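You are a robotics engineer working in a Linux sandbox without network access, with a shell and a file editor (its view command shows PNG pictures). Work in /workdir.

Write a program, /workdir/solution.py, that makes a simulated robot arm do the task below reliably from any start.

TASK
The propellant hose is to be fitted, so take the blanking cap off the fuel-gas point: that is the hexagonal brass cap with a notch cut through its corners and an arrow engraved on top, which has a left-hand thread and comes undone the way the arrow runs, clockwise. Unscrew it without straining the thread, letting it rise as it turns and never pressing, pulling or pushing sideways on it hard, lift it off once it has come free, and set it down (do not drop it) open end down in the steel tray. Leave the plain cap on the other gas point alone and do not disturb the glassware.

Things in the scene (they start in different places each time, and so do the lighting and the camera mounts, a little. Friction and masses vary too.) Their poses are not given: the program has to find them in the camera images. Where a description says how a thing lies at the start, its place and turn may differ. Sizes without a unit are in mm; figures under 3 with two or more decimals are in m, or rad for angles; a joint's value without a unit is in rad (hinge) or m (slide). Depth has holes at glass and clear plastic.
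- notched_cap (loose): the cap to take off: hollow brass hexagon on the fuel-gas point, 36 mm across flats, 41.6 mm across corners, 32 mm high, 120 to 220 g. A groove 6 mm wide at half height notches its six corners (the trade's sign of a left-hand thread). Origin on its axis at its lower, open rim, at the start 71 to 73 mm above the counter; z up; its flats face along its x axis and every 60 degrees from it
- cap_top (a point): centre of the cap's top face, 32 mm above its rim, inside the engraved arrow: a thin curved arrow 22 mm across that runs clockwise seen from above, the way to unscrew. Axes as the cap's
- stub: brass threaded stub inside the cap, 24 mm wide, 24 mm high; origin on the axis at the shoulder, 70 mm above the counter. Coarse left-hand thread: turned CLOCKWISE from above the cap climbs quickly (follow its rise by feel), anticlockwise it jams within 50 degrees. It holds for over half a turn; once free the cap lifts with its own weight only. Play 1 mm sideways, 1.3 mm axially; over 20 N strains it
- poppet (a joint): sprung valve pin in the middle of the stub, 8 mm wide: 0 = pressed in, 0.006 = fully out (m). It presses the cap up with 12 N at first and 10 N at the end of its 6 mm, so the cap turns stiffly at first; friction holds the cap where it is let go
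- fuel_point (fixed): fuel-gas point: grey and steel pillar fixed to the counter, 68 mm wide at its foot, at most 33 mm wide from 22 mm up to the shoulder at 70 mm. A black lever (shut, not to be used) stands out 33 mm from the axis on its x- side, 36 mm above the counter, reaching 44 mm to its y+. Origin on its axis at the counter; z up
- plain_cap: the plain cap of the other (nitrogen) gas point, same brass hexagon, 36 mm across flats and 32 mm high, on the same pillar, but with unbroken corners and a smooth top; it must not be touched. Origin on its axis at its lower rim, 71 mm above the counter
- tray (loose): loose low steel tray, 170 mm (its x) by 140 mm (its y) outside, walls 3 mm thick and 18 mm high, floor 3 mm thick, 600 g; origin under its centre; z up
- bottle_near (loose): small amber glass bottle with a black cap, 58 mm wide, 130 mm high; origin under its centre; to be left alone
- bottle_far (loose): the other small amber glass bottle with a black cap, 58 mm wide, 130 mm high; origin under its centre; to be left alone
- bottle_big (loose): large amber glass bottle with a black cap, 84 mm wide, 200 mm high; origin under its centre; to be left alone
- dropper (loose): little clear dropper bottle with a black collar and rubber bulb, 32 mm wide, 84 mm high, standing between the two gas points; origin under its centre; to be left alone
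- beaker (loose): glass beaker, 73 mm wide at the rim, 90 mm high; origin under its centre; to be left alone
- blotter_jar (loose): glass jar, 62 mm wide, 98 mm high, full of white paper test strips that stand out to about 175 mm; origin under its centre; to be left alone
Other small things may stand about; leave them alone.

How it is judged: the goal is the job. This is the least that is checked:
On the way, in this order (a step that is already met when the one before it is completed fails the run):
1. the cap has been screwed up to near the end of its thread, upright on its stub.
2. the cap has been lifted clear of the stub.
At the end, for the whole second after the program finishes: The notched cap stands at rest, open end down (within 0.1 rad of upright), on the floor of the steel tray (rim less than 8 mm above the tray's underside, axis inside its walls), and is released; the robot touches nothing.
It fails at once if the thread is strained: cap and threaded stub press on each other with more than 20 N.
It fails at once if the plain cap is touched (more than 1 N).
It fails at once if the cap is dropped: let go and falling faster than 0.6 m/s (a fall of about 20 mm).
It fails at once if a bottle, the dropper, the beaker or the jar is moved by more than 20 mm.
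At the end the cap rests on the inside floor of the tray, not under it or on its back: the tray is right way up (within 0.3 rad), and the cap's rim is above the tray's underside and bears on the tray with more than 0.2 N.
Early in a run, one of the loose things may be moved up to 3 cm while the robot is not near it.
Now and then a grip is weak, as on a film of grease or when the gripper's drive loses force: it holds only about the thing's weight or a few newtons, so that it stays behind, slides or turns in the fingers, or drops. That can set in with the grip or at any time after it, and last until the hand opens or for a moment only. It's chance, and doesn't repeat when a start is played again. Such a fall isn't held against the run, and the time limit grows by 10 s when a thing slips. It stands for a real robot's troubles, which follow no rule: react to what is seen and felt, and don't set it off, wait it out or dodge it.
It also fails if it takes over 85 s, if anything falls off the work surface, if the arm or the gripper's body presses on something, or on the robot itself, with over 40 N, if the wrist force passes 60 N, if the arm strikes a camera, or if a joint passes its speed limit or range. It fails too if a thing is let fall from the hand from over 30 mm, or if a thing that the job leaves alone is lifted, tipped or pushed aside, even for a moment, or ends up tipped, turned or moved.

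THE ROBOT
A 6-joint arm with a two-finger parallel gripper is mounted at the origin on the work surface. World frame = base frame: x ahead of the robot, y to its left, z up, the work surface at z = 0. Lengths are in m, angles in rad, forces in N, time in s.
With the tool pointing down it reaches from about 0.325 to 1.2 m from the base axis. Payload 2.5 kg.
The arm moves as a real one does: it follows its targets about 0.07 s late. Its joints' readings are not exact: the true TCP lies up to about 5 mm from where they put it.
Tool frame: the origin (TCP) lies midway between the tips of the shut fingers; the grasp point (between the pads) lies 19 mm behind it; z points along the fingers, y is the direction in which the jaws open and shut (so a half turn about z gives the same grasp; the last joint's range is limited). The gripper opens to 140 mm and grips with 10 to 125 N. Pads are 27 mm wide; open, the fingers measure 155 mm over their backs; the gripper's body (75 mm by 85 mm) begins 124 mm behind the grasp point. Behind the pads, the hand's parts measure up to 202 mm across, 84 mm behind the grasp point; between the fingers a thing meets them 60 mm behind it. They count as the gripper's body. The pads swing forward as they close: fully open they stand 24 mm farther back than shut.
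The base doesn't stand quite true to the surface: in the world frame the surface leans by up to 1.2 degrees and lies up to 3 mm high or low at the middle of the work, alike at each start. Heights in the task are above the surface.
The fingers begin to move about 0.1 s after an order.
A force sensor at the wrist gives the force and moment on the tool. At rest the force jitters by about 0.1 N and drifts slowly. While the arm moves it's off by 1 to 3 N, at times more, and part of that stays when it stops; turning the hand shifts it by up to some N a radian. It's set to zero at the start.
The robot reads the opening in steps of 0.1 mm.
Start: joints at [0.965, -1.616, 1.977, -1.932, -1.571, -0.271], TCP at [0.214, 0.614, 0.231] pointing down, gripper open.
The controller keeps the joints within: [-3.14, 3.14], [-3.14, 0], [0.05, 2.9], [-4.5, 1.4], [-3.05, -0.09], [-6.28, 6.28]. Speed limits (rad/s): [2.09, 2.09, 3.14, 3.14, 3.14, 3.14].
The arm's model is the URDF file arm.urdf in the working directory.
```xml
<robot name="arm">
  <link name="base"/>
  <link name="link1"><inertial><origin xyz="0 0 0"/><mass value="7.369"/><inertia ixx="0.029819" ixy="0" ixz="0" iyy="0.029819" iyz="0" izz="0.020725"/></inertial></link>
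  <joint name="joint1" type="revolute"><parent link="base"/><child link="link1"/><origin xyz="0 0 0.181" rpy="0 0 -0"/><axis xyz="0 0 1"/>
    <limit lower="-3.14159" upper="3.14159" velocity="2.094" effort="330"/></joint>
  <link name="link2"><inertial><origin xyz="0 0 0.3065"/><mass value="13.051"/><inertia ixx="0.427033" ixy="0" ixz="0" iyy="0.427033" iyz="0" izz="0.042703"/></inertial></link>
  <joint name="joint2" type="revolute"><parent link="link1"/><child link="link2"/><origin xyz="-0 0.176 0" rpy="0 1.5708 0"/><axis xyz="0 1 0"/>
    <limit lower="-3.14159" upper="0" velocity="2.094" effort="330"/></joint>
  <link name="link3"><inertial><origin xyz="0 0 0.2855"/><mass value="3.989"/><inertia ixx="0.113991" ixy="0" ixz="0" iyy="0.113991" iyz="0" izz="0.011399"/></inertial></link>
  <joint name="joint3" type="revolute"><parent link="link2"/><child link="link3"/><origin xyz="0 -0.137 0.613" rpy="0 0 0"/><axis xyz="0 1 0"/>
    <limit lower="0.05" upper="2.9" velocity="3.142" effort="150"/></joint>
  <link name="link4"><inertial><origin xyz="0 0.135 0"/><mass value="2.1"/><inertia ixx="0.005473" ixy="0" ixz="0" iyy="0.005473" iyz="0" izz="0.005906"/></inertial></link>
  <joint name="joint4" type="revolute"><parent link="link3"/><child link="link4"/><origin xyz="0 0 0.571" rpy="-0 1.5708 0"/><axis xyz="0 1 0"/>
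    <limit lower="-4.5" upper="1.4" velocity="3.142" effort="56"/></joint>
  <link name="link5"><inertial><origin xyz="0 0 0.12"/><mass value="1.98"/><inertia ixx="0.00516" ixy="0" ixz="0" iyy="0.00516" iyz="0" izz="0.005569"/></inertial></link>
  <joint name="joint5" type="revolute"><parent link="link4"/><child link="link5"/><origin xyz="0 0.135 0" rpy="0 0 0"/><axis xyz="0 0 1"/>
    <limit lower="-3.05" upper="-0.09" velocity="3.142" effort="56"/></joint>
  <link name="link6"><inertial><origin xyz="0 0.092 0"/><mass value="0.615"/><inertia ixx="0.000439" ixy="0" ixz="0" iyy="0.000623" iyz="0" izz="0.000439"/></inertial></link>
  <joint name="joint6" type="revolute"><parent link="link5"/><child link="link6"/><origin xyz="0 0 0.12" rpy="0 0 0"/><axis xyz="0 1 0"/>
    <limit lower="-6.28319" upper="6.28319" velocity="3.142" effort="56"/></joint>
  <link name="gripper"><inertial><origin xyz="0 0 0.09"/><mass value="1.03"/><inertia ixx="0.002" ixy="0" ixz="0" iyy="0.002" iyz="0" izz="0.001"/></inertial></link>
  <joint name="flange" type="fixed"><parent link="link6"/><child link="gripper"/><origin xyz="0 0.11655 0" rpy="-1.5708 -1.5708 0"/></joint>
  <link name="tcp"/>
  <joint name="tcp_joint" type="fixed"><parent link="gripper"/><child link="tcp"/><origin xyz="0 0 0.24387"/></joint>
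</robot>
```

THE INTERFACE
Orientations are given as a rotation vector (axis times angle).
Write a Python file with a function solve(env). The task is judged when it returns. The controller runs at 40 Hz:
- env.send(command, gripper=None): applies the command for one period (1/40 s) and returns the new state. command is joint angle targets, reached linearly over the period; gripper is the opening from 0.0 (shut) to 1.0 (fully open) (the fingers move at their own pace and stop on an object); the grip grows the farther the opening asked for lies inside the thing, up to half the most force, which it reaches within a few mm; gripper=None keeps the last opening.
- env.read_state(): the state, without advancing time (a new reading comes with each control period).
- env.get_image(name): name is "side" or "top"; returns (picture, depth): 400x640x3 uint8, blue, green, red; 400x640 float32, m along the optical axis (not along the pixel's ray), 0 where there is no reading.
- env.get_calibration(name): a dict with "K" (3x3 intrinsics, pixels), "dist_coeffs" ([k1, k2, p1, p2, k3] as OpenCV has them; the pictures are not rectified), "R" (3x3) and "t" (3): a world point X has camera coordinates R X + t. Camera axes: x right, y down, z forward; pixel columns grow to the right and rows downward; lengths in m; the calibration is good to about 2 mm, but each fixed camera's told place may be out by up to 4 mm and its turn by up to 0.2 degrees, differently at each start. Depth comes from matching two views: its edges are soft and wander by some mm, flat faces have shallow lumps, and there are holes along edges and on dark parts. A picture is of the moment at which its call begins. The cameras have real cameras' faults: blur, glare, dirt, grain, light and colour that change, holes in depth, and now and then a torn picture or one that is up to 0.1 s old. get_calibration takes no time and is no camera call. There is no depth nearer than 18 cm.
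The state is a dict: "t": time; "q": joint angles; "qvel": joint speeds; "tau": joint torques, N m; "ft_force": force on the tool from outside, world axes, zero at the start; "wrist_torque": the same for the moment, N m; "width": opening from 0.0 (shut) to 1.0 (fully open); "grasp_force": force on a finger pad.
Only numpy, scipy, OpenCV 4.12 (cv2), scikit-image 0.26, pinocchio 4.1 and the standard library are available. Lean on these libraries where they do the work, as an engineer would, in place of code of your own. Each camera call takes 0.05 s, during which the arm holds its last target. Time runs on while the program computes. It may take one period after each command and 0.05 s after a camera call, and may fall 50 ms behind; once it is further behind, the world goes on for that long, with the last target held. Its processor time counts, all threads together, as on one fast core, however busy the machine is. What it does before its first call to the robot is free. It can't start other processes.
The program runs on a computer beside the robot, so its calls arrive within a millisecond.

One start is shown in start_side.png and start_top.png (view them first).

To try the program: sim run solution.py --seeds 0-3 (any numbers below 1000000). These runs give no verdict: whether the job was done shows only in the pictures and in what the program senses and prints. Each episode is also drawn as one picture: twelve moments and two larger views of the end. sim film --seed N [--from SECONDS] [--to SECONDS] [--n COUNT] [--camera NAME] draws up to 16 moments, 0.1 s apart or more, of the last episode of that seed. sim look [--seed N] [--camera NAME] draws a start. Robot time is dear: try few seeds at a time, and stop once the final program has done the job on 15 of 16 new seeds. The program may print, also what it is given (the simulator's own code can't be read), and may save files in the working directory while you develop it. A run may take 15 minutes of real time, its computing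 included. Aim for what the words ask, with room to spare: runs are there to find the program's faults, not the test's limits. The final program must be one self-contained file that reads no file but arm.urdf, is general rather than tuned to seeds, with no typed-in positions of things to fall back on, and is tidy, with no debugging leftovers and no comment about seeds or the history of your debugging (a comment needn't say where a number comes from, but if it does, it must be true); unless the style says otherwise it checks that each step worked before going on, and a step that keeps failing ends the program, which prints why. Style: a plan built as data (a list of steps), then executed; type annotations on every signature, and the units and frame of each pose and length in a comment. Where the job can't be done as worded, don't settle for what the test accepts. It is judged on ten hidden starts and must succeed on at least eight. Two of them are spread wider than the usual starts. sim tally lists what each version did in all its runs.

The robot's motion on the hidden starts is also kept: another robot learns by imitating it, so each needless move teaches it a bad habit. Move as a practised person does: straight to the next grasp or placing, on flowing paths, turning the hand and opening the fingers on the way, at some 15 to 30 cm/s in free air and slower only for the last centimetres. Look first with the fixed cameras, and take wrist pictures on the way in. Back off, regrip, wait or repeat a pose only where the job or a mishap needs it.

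View /workdir/start_side.png

View /workdir/start_top.png

```bash
cd /workdir; ls -la; sim --help; nproc; python3 -c "import matplotlib; print('mpl')"
```

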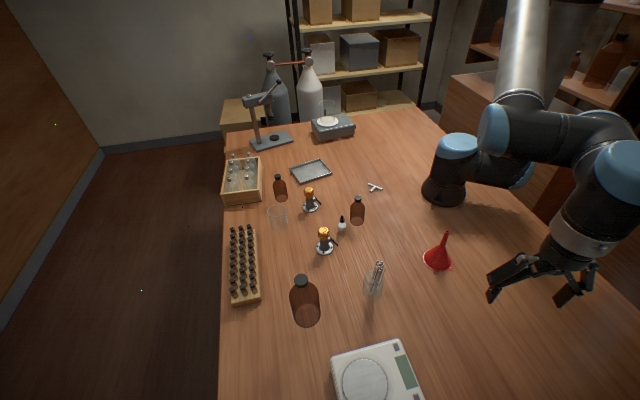

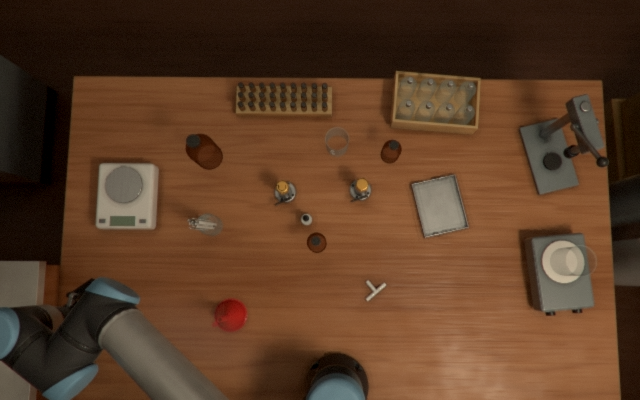

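```text
total 644
drwxr-xr-x  3 agent agent   4096 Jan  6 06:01 .
drwxr-xr-x 23 root  root    4096 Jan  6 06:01 ..
-rw-r--r--  1 agent agent   2862 Jan  1  1970 arm.urdf
drwxr-xr-x  2 agent agent   4096 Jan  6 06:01 pics
-rw-r--r--  1 agent agent 309194 Jan  1  1970 start_side.png
-rw-r--r--  1 agent agent 328380 Jan  1  1970 start_top.png
usage: sim [-h] {run,look,film,tally} ...

positional arguments:
  {run,look,film,tally}

options:
  -h, --help            show this help message and exit
4
Traceback (most recent call last):
  File "<string>", line 1, in <module>
    import matplotlib; print('mpl')
    ^^^^^^^^^^^^^^^^^
ModuleNotFoundError: No module named 'matplotlib'
```

```bash
cd /workdir; sim run --help; sim look --help; sim film --help; ls pics; mkdir -p data; cat > grab.py <<'E'
import numpy as np, pickle, time, os
def solve(env):
    d={}
    for n in ("side","top"):
        d[n]=dict(cal=env.get_calibration(n),im=[env.get_image(n) for _ in range(6)])
    d['s']=env.read_state()
    print(d['s']); print(d['side']['cal'],d['top']['cal'])
    pickle.dump(d,open('/workdir/data/g_%d.pkl'%time.time_ns(),'wb'))
E
sim run grab.py --seeds 0-3; ls data pics
```

```text
usage: sim run [-h] [--seeds SEEDS] [--film] program

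positional arguments:
  program

options:
  -h, --help     show this help message and exit
  --seeds SEEDS
  --film
usage: sim look [-h] [--seed SEED] [--camera CAMERA]

options:
  -h, --help       show this help message and exit
  --seed SEED
  --camera CAMERA
usage: sim film [-h] [--seed SEED] [--from START] [--to STOP] [--n N]
                [--camera CAMERA]

options:
  -h, --help       show this help message and exit
  --seed SEED
  --from START
  --to STOP
  --n N
  --camera CAMERA
seed 0: ran (1.9 s)
  peaks (forces smoothed over 0.04 s; joint_speed as a share of its limit): {'wrist_N': 0.03, 'joint_speed': 0.0}
  printed:
    {'t': 0.6, 'q': array([ 0.96500522, -1.6162923 ,  1.97740881, -1.93191393, -1.57078863,
           -0.27100288]), 'qvel': array([-0.00328128,  0.00303329,  0.00255651, -0.00109806, -0.00195403,
           -0.0007868 ]), 'tau': array([-2.81711849e-01, -4.07239994e+01, -4.45814185e+01, -4.26198997e+00,
           -2.27141703e-02, -2.75004098e-02]), 'ft_force': array([-0.01694281, -0.100714  ,  0.04577118]), 'wrist_torque': array([ 0.001097  , -0.0013737 , -0.00369829]), 'grasp_force': 0.0, 'width': 0.9998142857142858}
    {'K': array([[289.35      ,   0.        , 334.24444444],
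           [  0.        , 289.35      , 202.59444444],
           [  0.        ,   0.        ,   1.        ]]), 'dist_coeffs': array([0., 0., 0., 0., 0.]), 'R': array([[-0.98008971,  0.19737368,  0.02162866],
           [ 0.11768336,  0.66517602, -0.73735439],
           [-0.15992121, -0.72012811, -0.67515977]]), 't': array([0.51420696, 0.00723202, 1.27421536])} {'K': array([[504.22222222,   0.        , 333.5       ],
           [  0.        , 504.22222222, 211.38888889],
           [  0.        ,   0.        ,   1.        ]]), 'dist_coeffs': array([-0.0024,  0.    ,  0.    ,  0.    ,  0.    ]), 'R': array([[-0.00591925, -0.99997643, -0.00348003],
           [-0.99321756,  0.00628328, -0.11610083],
           [ 0.11611996,  0.0027692 , -0.99323134]]), 't': array([-0.00776615,  0.52824651,  1.49006607])}
seed 1: ran (1.9 s)
  peaks (forces smoothed over 0.04 s; joint_speed as a share of its limit): {'wrist_N': 0.03, 'joint_speed': 0.0}
  printed:
    {'t': 0.6, 'q': array([ 0.9650143 , -1.6163088 ,  1.97739148, -1.93192033, -1.57078667,
           -0.27101154]), 'qvel': array([-0.00021189,  0.00022853,  0.00097499,  0.00194707,  0.00066007,
           -0.00015742]), 'tau': array([-3.04587497e-01, -4.07315126e+01, -4.46222087e+01, -4.27292976e+00,
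           -1.36745207e-02,  3.30157836e-03]), 'ft_force': array([ 0.00667706, -0.05897009,  0.08181113]), 'wrist_torque': array([-0.00196298, -0.00545038, -0.00280742]), 'grasp_force': 0.0, 'width': 0.9998142857142858}
    {'K': array([[289.35      ,   0.        , 334.24444444],
           [  0.        , 289.35      , 202.59444444],
           [  0.        ,   0.        ,   1.        ]]), 'dist_coeffs': array([0., 0., 0., 0., 0.]), 'R': array([[-0.97326723,  0.22946137, -0.00991836],
           [ 0.16334723,  0.66119238, -0.7322174 ],
           [-0.16145767, -0.71426334, -0.68099876]]), 't': array([ 0.50673815, -0.02527238,  1.29550671])} {'K': array([[504.22222222,   0.        , 333.5       ],
           [  0.        , 504.22222222, 211.38888889],
           [  0.        ,   0.        ,   1.        ]]), 'dist_coeffs': array([-0.0024,  0.    ,  0.    ,  0.    ,  0.    ]), 'R': array([[-0.02013727, -0.99976798, -0.00764687],
           [-0.99221933,  0.02092395, -0.12273133],
           [ 0.12286286,  0.0051159 , -0.99241047]]), 't': array([0.01323982, 0.52615262, 1.51085805])}
seed 2: ran (1.9 s)
  peaks (forces smoothed over 0.04 s; joint_speed as a share of its limit): {'wrist_N': 0.03, 'joint_speed': 0.0}
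  printed:
    {'t': 0.6, 'q': array([ 0.96499296, -1.61631376,  1.97740412, -1.93192894, -1.57077818,
           -0.27100018]), 'qvel': array([ 0.00143123,  0.00272255, -0.005841  , -0.00029003, -0.00340345,
           -0.00249617]), 'tau': array([-3.05230486e-01, -4.07151485e+01, -4.46453633e+01, -4.22914584e+00,
           -2.30446337e-02, -3.77784513e-03]), 'ft_force': array([ 0.05755712, -0.0626249 , -0.135681  ]), 'wrist_torque': array([ 0.00197578, -0.00201597,  0.00315367]), 'grasp_force': 0.0, 'width': 0.9998142857142858}
    {'K': array([[289.35      ,   0.        , 334.24444444],
           [  0.        , 289.35      , 202.59444444],
           [  0.        ,   0.        ,   1.        ]]), 'dist_coeffs': array([0., 0., 0., 0., 0.]), 'R': array([[-0.98321371,  0.18216925,  0.01025477],
           [ 0.11746927,  0.67501456, -0.72839297],
           [-0.13961292, -0.71496133, -0.68508286]]), 't': array([0.53051898, 0.00675534, 1.30016469])} {'K': array([[504.22222222,   0.        , 333.5       ],
           [  0.        , 504.22222222, 211.38888889],
           [  0.        ,   0.        ,   1.        ]]), 'dist_coeffs': array([-0.0024,  0.    ,  0.    ,  0.    ,  0.    ]), 'R': array([[ 0.01497249, -0.9997475 ,  0.01675582],
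           [-0.99272006, -0.01686601, -0.11925775],
           [ 0.11951024, -0.01484825, -0.99272193]]), 't': array([-0.01905344,  0.53097638,  1.51454983])}
seed 3: ran (1.9 s)
  peaks (forces smoothed over 0.04 s; joint_speed as a share of its limit): {'wrist_N': 0.03, 'joint_speed': 0.0}
  printed:
    {'t': 0.6, 'q': array([ 0.96500336, -1.61629186,  1.97740795, -1.93190353, -1.57079846,
           -0.2710043 ]), 'qvel': array([ 9.32688755e-04, -2.06520311e-03, -1.59173618e-03,  5.15677867e-05,
           -1.57458840e-03, -1.74468586e-03]), 'tau': array([-3.09596325e-01, -4.07316044e+01, -4.46057296e+01, -4.25681928e+00,
           -3.30263890e-02,  1.03459113e-02]), 'ft_force': array([-0.04708581,  0.10303688, -0.04649262]), 'wrist_torque': array([ 0.00169027, -0.00107082,  0.00512504]), 'grasp_force': 0.0, 'width': 0.9998142857142858}
    {'K': array([[289.35      ,   0.        , 334.24444444],
           [  0.        , 289.35      , 202.59444444],
           [  0.        ,   0.        ,   1.        ]]), 'dist_coeffs': array([0., 0., 0., 0., 0.]), 'R': array([[-0.9809075 ,  0.1940319 ,  0.01311885],
           [ 0.11767284,  0.64588294, -0.75431315],
           [-0.15483406, -0.73836769, -0.65638371]]), 't': array([0.50049152, 0.02560118, 1.282398  ])} {'K': array([[504.22222222,   0.        , 333.5       ],
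           [  0.        , 504.22222222, 211.38888889],
           [  0.        ,   0.        ,   1.        ]]), 'dist_coeffs': array([-0.0024,  0.    ,  0.    ,  0.    ,  0.    ]), 'R': array([[ 0.02319121, -0.99967231, -0.0108373 ],
           [-0.99510838, -0.02204137, -0.09629898],
           [ 0.09602855,  0.01301758, -0.99529345]]), 't': array([0.00412359, 0.50883233, 1.5264799 ])}
4 run
data:
g_1799215354605891918.pkl
g_1799215354700111921.pkl
g_1799215354820089526.pkl
g_1799215356320060236.pkl

pics:
```

```bash
cd /workdir; cat > v1.py <<'E'
import pickle,glob,cv2,numpy as np
fs=sorted(glob.glob('data/g_*.pkl'))
rows=[];full=[]
for f in fs:
    d=pickle.load(open(f,'rb'))
    row=[]
    full.append(np.hstack([d['top']['im'][0][0],d['side']['im'][0][0]]))
    for n in ('top','side'):
        im=np.mean([i[0] for i in d[n]['im']],0).astype(np.uint8)
        hsv=cv2.cvtColor(im,cv2.COLOR_BGR2HSV)
        c=d[n]['cal'];dep=np.median([i[1] for i in d[n]['im']],0)
        v,u=np.mgrid[:400,:640];K=c['K']
        P=(np.stack([(u-K[0,2])/K[0,0]*dep,(v-K[1,2])/K[1,1]*dep,dep],-1)-c['t'])@c['R']
        m=(hsv[...,0]>13)&(hsv[...,0]<30)&(hsv[...,1]>140)&(P[...,2]>.06)&(P[...,2]<.13)&(abs(P[...,1])<.3)&(P[...,0]<.72)&(P[...,0]>.3)&(dep>0)
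        k,l,s,ce=cv2.connectedComponentsWithStats(m.astype(np.uint8))
        o=np.argsort(-s[1:,4])[:2]+1
        for j in list(o)+[o[0]]*(2-len(o)):
            print(n,s[j,4],P[l==j].mean(0),-c['R'].T@c['t'])
            x,y=ce[j].astype(int)
            row.append(cv2.resize(im[y-16:y+16,x-16:x+16],None,fx=10,fy=10,interpolation=cv2.INTER_CUBIC))
    rows.append(np.hstack(row))
cv2.imwrite('pics/a.png',np.vstack(rows));cv2.imwrite('pics/b.png',np.vstack(full))
E
python3 v1.py
```

View /workdir/pics/a.png

View /workdir/pics/b.png

```text
top 106 [0.41755193 0.17891834 0.09151878] [ 0.35966203 -0.00453347  1.56834017]
top 94 [ 0.44746962 -0.06936198  0.09417595] [ 0.35966203 -0.00453347  1.56834017]
side 102 [0.42303555 0.19085803 0.09537024] [0.68648221 0.83323456 0.85449059]
side 79 [ 0.45022063 -0.05443357  0.09007615] [0.68648221 0.83323456 0.85449059]
top 122 [ 0.6120095  -0.05960745  0.0894327 ] [0.34639197 0.01239524 1.56716914]
top 122 [0.49116827 0.26611204 0.09626281] [0.34639197 0.01239524 1.56716914]
side 74 [0.49663986 0.27543373 0.08716517] [0.70233978 0.82836328 0.89020074]
side 58 [ 0.61488163 -0.04969249  0.08512363] [0.70233978 0.82836328 0.89020074]
top 100 [ 0.64603953 -0.00679831  0.08864485] [ 0.35159134 -0.01521137  1.54128314]
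top 69 [0.56739029 0.2829247  0.0895832 ] [ 0.35159134 -0.01521137  1.54128314]
side 72 [0.64002012 0.00213869 0.08473982] [0.70689193 0.81129682 0.8545099 ]
side 36 [0.57518528 0.28898338 0.08964972] [0.70689193 0.81129682 0.8545099 ]
top 94 [ 0.57119945 -0.12812251  0.09440287] [ 0.33669707 -0.00550184  1.56406801]
top 74 [0.45536252 0.13241965 0.09876858] [ 0.33669707 -0.00550184  1.56406801]
side 60 [ 0.57518267 -0.1273464   0.08620735] [0.7064893  0.82576602 0.86875959]
side 59 [0.4606492  0.12765261 0.09551713] [0.7064893  0.82576602 0.86875959]
```

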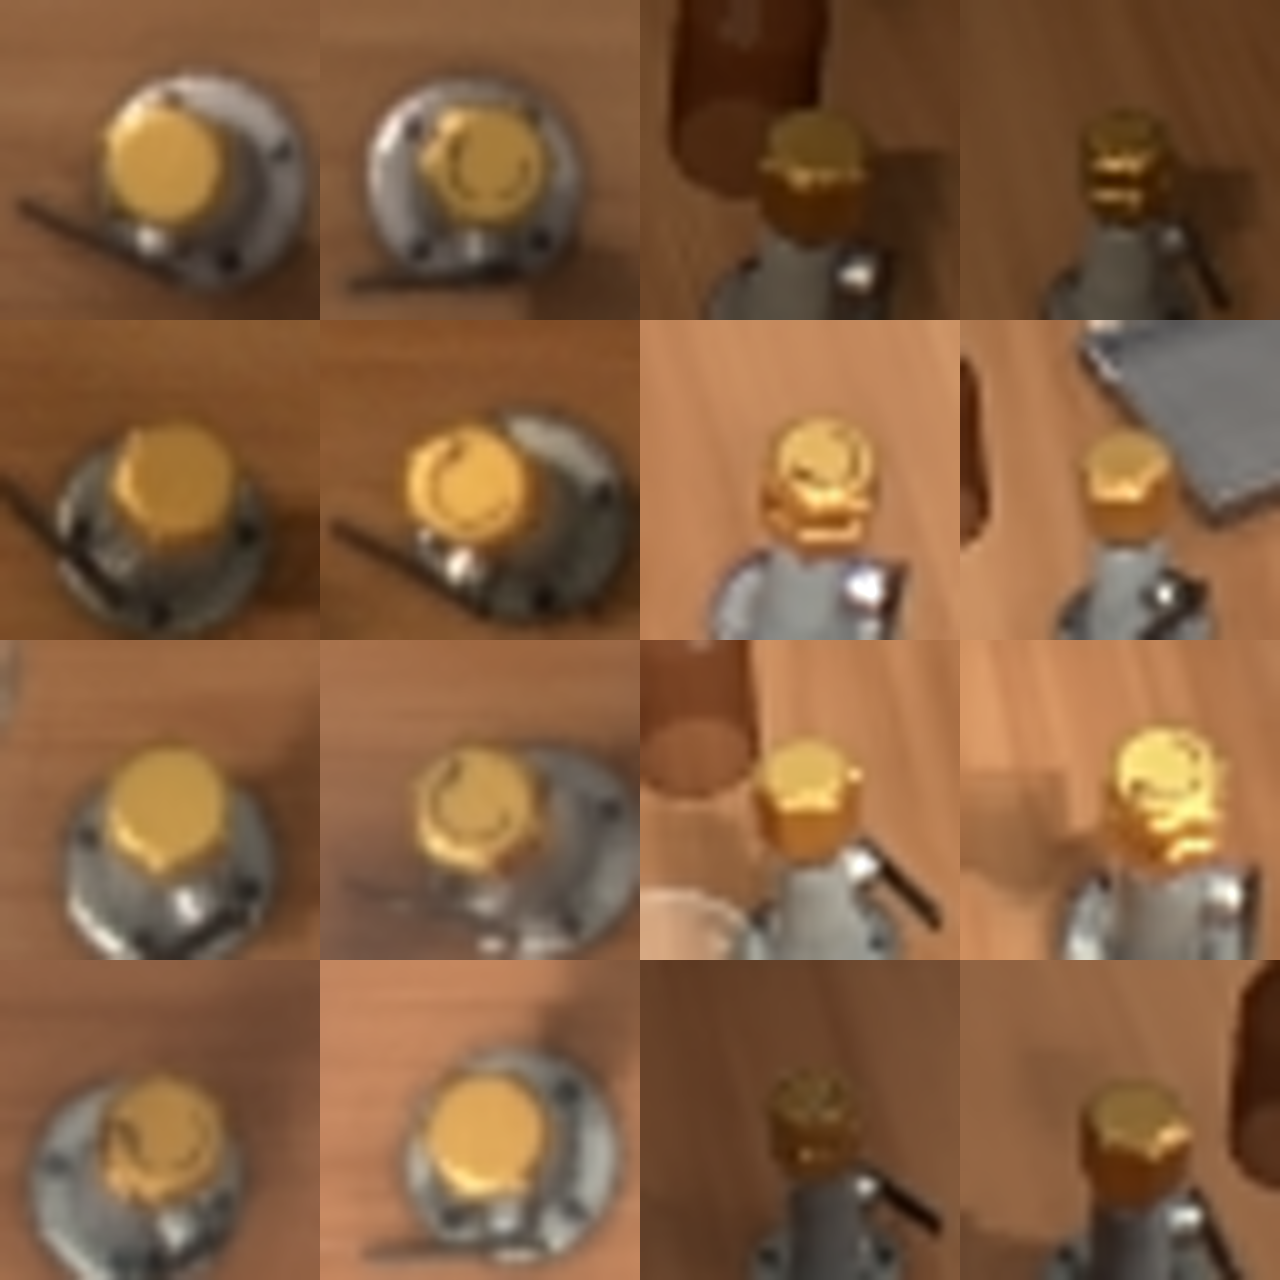

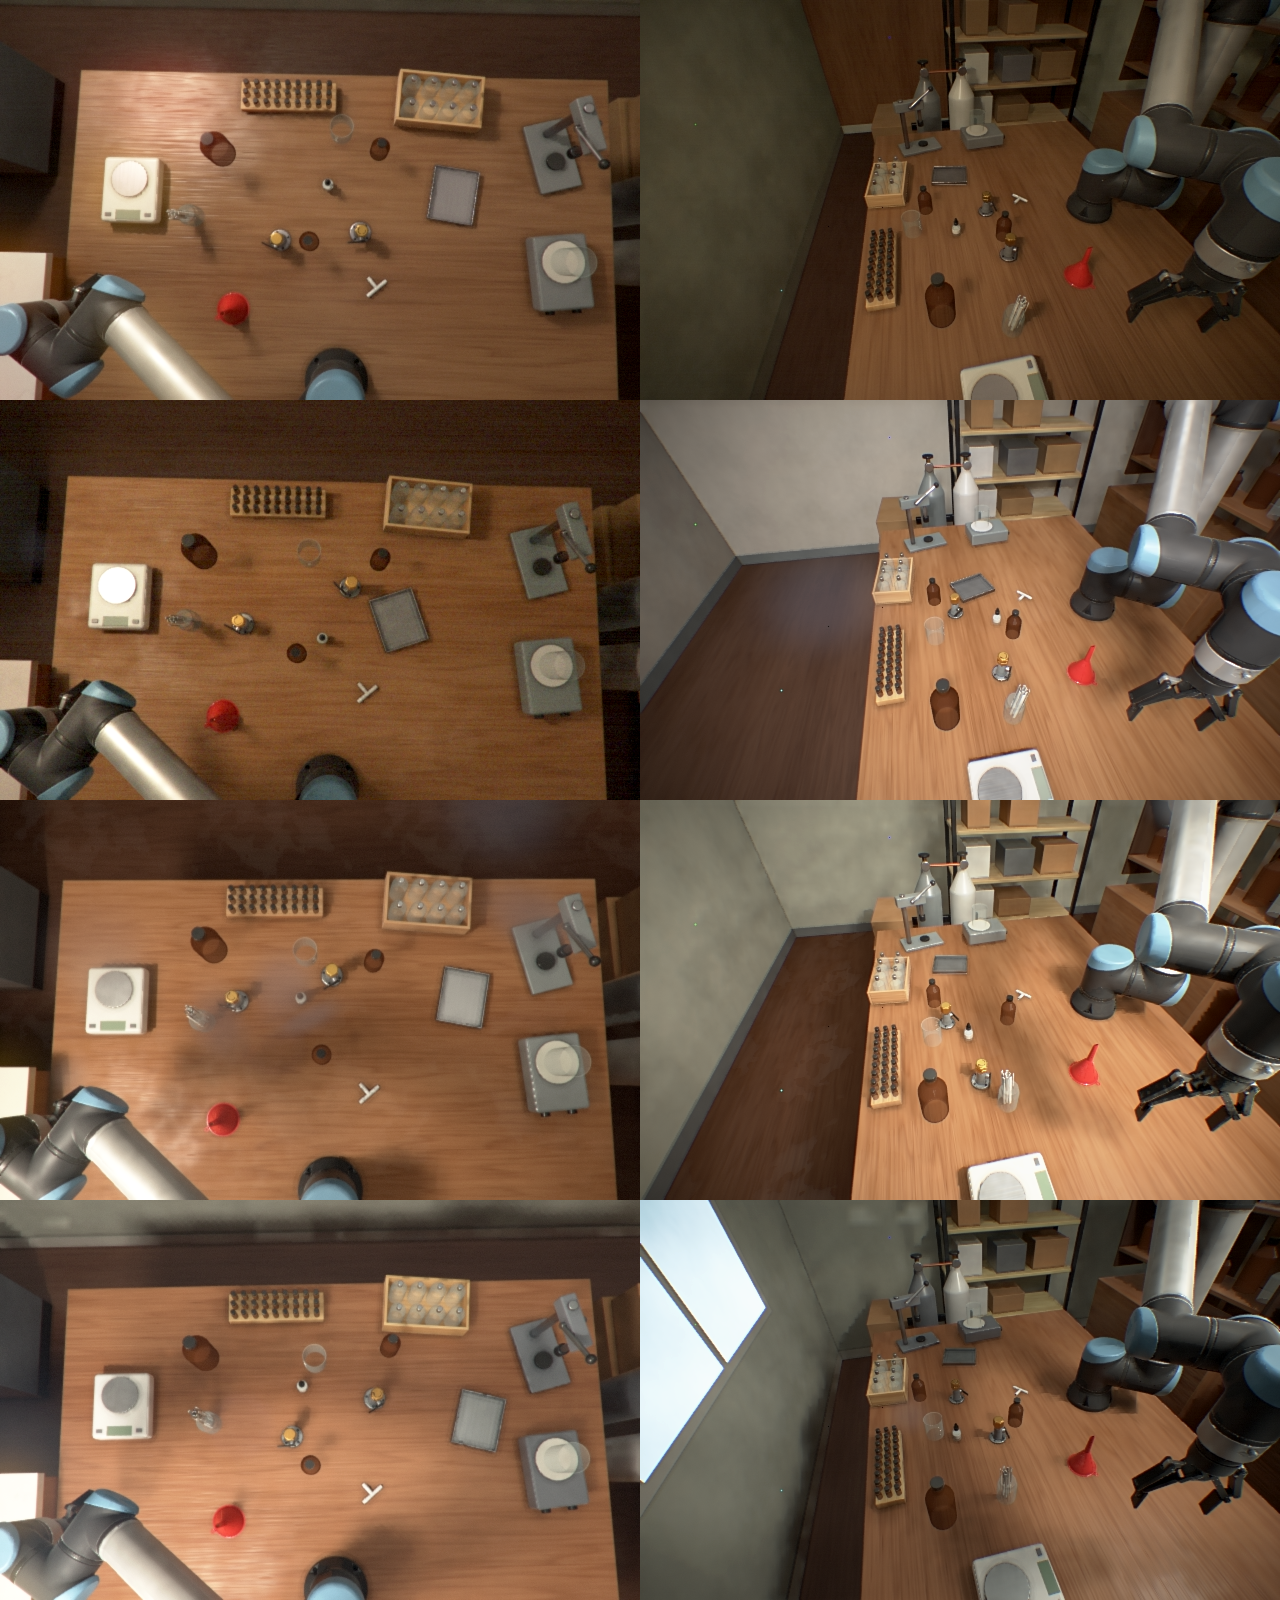

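```bash
cd /workdir; cat > grab.py <<'E'
import numpy as np, pickle, time, os
def solve(env):
    d={}
    for n in ("side","top"):
        d[n]=dict(cal=env.get_calibration(n),im=[env.get_image(n) for _ in range(6)])
    tag='%d'%(abs(d['top']['cal']['t'][1])*1e6)
    print(tag)
    pickle.dump(d,open('/workdir/data/g_%s.pkl'%tag,'wb'))
E
sim run grab.py --seeds 4-23 | grep -v -e peaks -e printed | paste - - 
cat > air.py <<'E'
import numpy as np, pickle, pinocchio as pin
m=pin.buildModelFromUrdf('arm.urdf');D=m.createData();F=m.getFrameId('tcp')
def fk(q):
    pin.framesForwardKinematics(m,D,q);return D.oMf[F].copy()
def ik(p,yaw,q):
    R=pin.exp3(np.array([0,0,yaw]))@np.diag([1.,-1,-1]);q=q.copy()
    for _ in range(8):
        T=fk(q);e=np.r_[p-T.translation,pin.log3(R@T.rotation.T)]
        q+=np.linalg.solve(pin.computeFrameJacobian(m,D,q,F,pin.LOCAL_WORLD_ALIGNED),e)
    return q
def solve(env):
    s=env.read_state();q=s['q'].copy();T=fk(q);p=T.translation.copy();yaw=np.arctan2(T.rotation[1,0],T.rotation[0,0]);print(T,yaw)
    L=[];I=[]
    def go(p1,y1,t,g=None):
        nonlocal p,yaw,q
        n=int(t*40);p1=np.array(p1)
        for i in range(1,n+1):
            a=i/n;a=a**3*(10-15*a+6*a*a)
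            q=ik(p+a*(p1-p),yaw+a*(y1-yaw),q);s=env.send(q,g);s['cmd']=q.copy();s['g']=g;s['yaw']=yaw+a*(y1-yaw);L.append(s)
        p,yaw=p1,y1
    y0=yaw
    go([.35,.45,.3],y0,1.5);go([.55,.1,.3],y0+1,2.,.45);go(p,yaw,.6)
    I.append((env.get_image('side'),env.get_image('top'),env.read_state()))
    go(p,yaw,.8,.26)
    go(p+[0,0,.015],yaw-5,5);go(p,yaw,.6)
    I.append((env.get_image('side'),env.get_image('top'),env.read_state()))
    go(p+[0,0,.04],yaw,.8);go(p,yaw,.6)
    pickle.dump((L,I,env.get_calibration('side'),env.get_calibration('top')),open('/workdir/data/air_%d.pkl'%(abs(env.get_calibration('top')['t'][1])*1e6),'wb'))
E
sim run air.py --seeds 0-1
cat > plot.py <<'E'
import numpy as np,cv2
COL=[(0,0,220),(0,150,0),(220,0,0),(0,0,0),(200,0,200),(0,160,200)]
def plot(t,panels,fn,W=1400,H=170):
    out=[]
    for name,Y in panels:
        Y=np.array(Y,float).reshape(len(t),-1);im=np.full((H,W,3),255,np.uint8)
        lo,hi=np.nanmin(Y),np.nanmax(Y);hi+=1e-9
        X=60+(t-t[0])/(t[-1]-t[0])*(W-70);f=lambda y:H-15-(y-lo)/(hi-lo)*(H-30)
        for v in np.linspace(lo,hi,5):
            cv2.line(im,(60,int(f(v))),(W,int(f(v))),(225,)*3);cv2.putText(im,'%.3g'%v,(0,int(f(v))+4),0,.4,(0,0,0))
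        if lo<0<hi: cv2.line(im,(60,int(f(0))),(W,int(f(0))),(150,)*3)
        for s in range(int(np.ceil(t[0])),int(t[-1])+1):
            x=int(np.interp(s,t,X));cv2.line(im,(x,0),(x,H),(225,)*3);cv2.putText(im,str(s),(x,H-2),0,.4,(0,0,0))
        for k in range(Y.shape[1]): cv2.polylines(im,[np.c_[X,f(Y[:,k])].astype(np.int32)],False,COL[k],1,cv2.LINE_AA)
        cv2.putText(im,name,(70,12),0,.5,(0,0,0));out.append(im)
    im=np.vstack(out)
    if fn: cv2.imwrite(fn,im)
    return im
E
cat > v2.py <<'E'
import pickle,glob,numpy as np,cv2
from plot import plot
o=[]
for f in sorted(glob.glob('data/air_*')):
    L,I,cs,ct=pickle.load(open(f,'rb'));g=lambda k:np.array([s[k] for s in L])
    o.append(plot(g('t'),[('F',g('ft_force')),('M',g('wrist_torque')),('yaw',g('yaw')),('w',g('width')*140)],None))
cv2.imwrite('pics/a.png',np.vstack(o))
cv2.imwrite('pics/b.png',np.vstack([np.hstack([i[0][0],i[1][0]]) for i in I]))
E
python3 v2.py
```

View /workdir/pics/a.png

View /workdir/pics/b.png

```text
seed 4: ran (1.9 s)	    530689
seed 5: ran (1.9 s)	    517923
seed 6: ran (1.9 s)	    531757
seed 7: ran (1.9 s)	    524598
seed 8: ran (1.9 s)	    524909
seed 9: ran (1.9 s)	    534345
seed 10: ran (1.9 s)	    504470
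seed 11: ran (1.9 s)	    525209
seed 12: ran (1.9 s)	    527182
seed 13: ran (1.9 s)	    523090
seed 14: ran (1.9 s)	    504658
seed 15: ran (1.9 s)	    513687
seed 16: ran (1.9 s)	    536715
seed 17: ran (1.9 s)	    514275
seed 18: ran (1.9 s)	    505235
seed 19: ran (1.9 s)	    535378
seed 20: ran (1.9 s)	    513827
seed 21: ran (1.9 s)	    540240
seed 22: ran (1.9 s)	    523052
seed 23: ran (1.9 s)	    509514
20 run	
seed 0: ran (13.4 s)
  peaks (forces smoothed over 0.04 s; joint_speed as a share of its limit): {'wrist_N': 0.96, 'joint_speed': 0.59}
  printed:
      R =
        0.328558     0.944484 -6.04727e-06
        0.944484    -0.328558 -2.07073e-05
    -2.15445e-05  1.09198e-06           -1
      p = 0.213585 0.613907 0.231197
     1.2360201706982157
seed 1: ran (13.4 s)
  peaks (forces smoothed over 0.04 s; joint_speed as a share of its limit): {'wrist_N': 0.96, 'joint_speed': 0.59}
  printed:
      R =
        0.328577     0.944477  1.44166e-06
        0.944477    -0.328577 -3.77393e-06
     -3.0907e-06  2.60164e-06           -1
      p = 0.213585 0.613923 0.231203
     1.2359998694921868
seed 0 drawn, picture: /workdir/pics/film_26_0.png
seed 1 drawn, picture: /workdir/pics/film_26_1.png
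2 run
```

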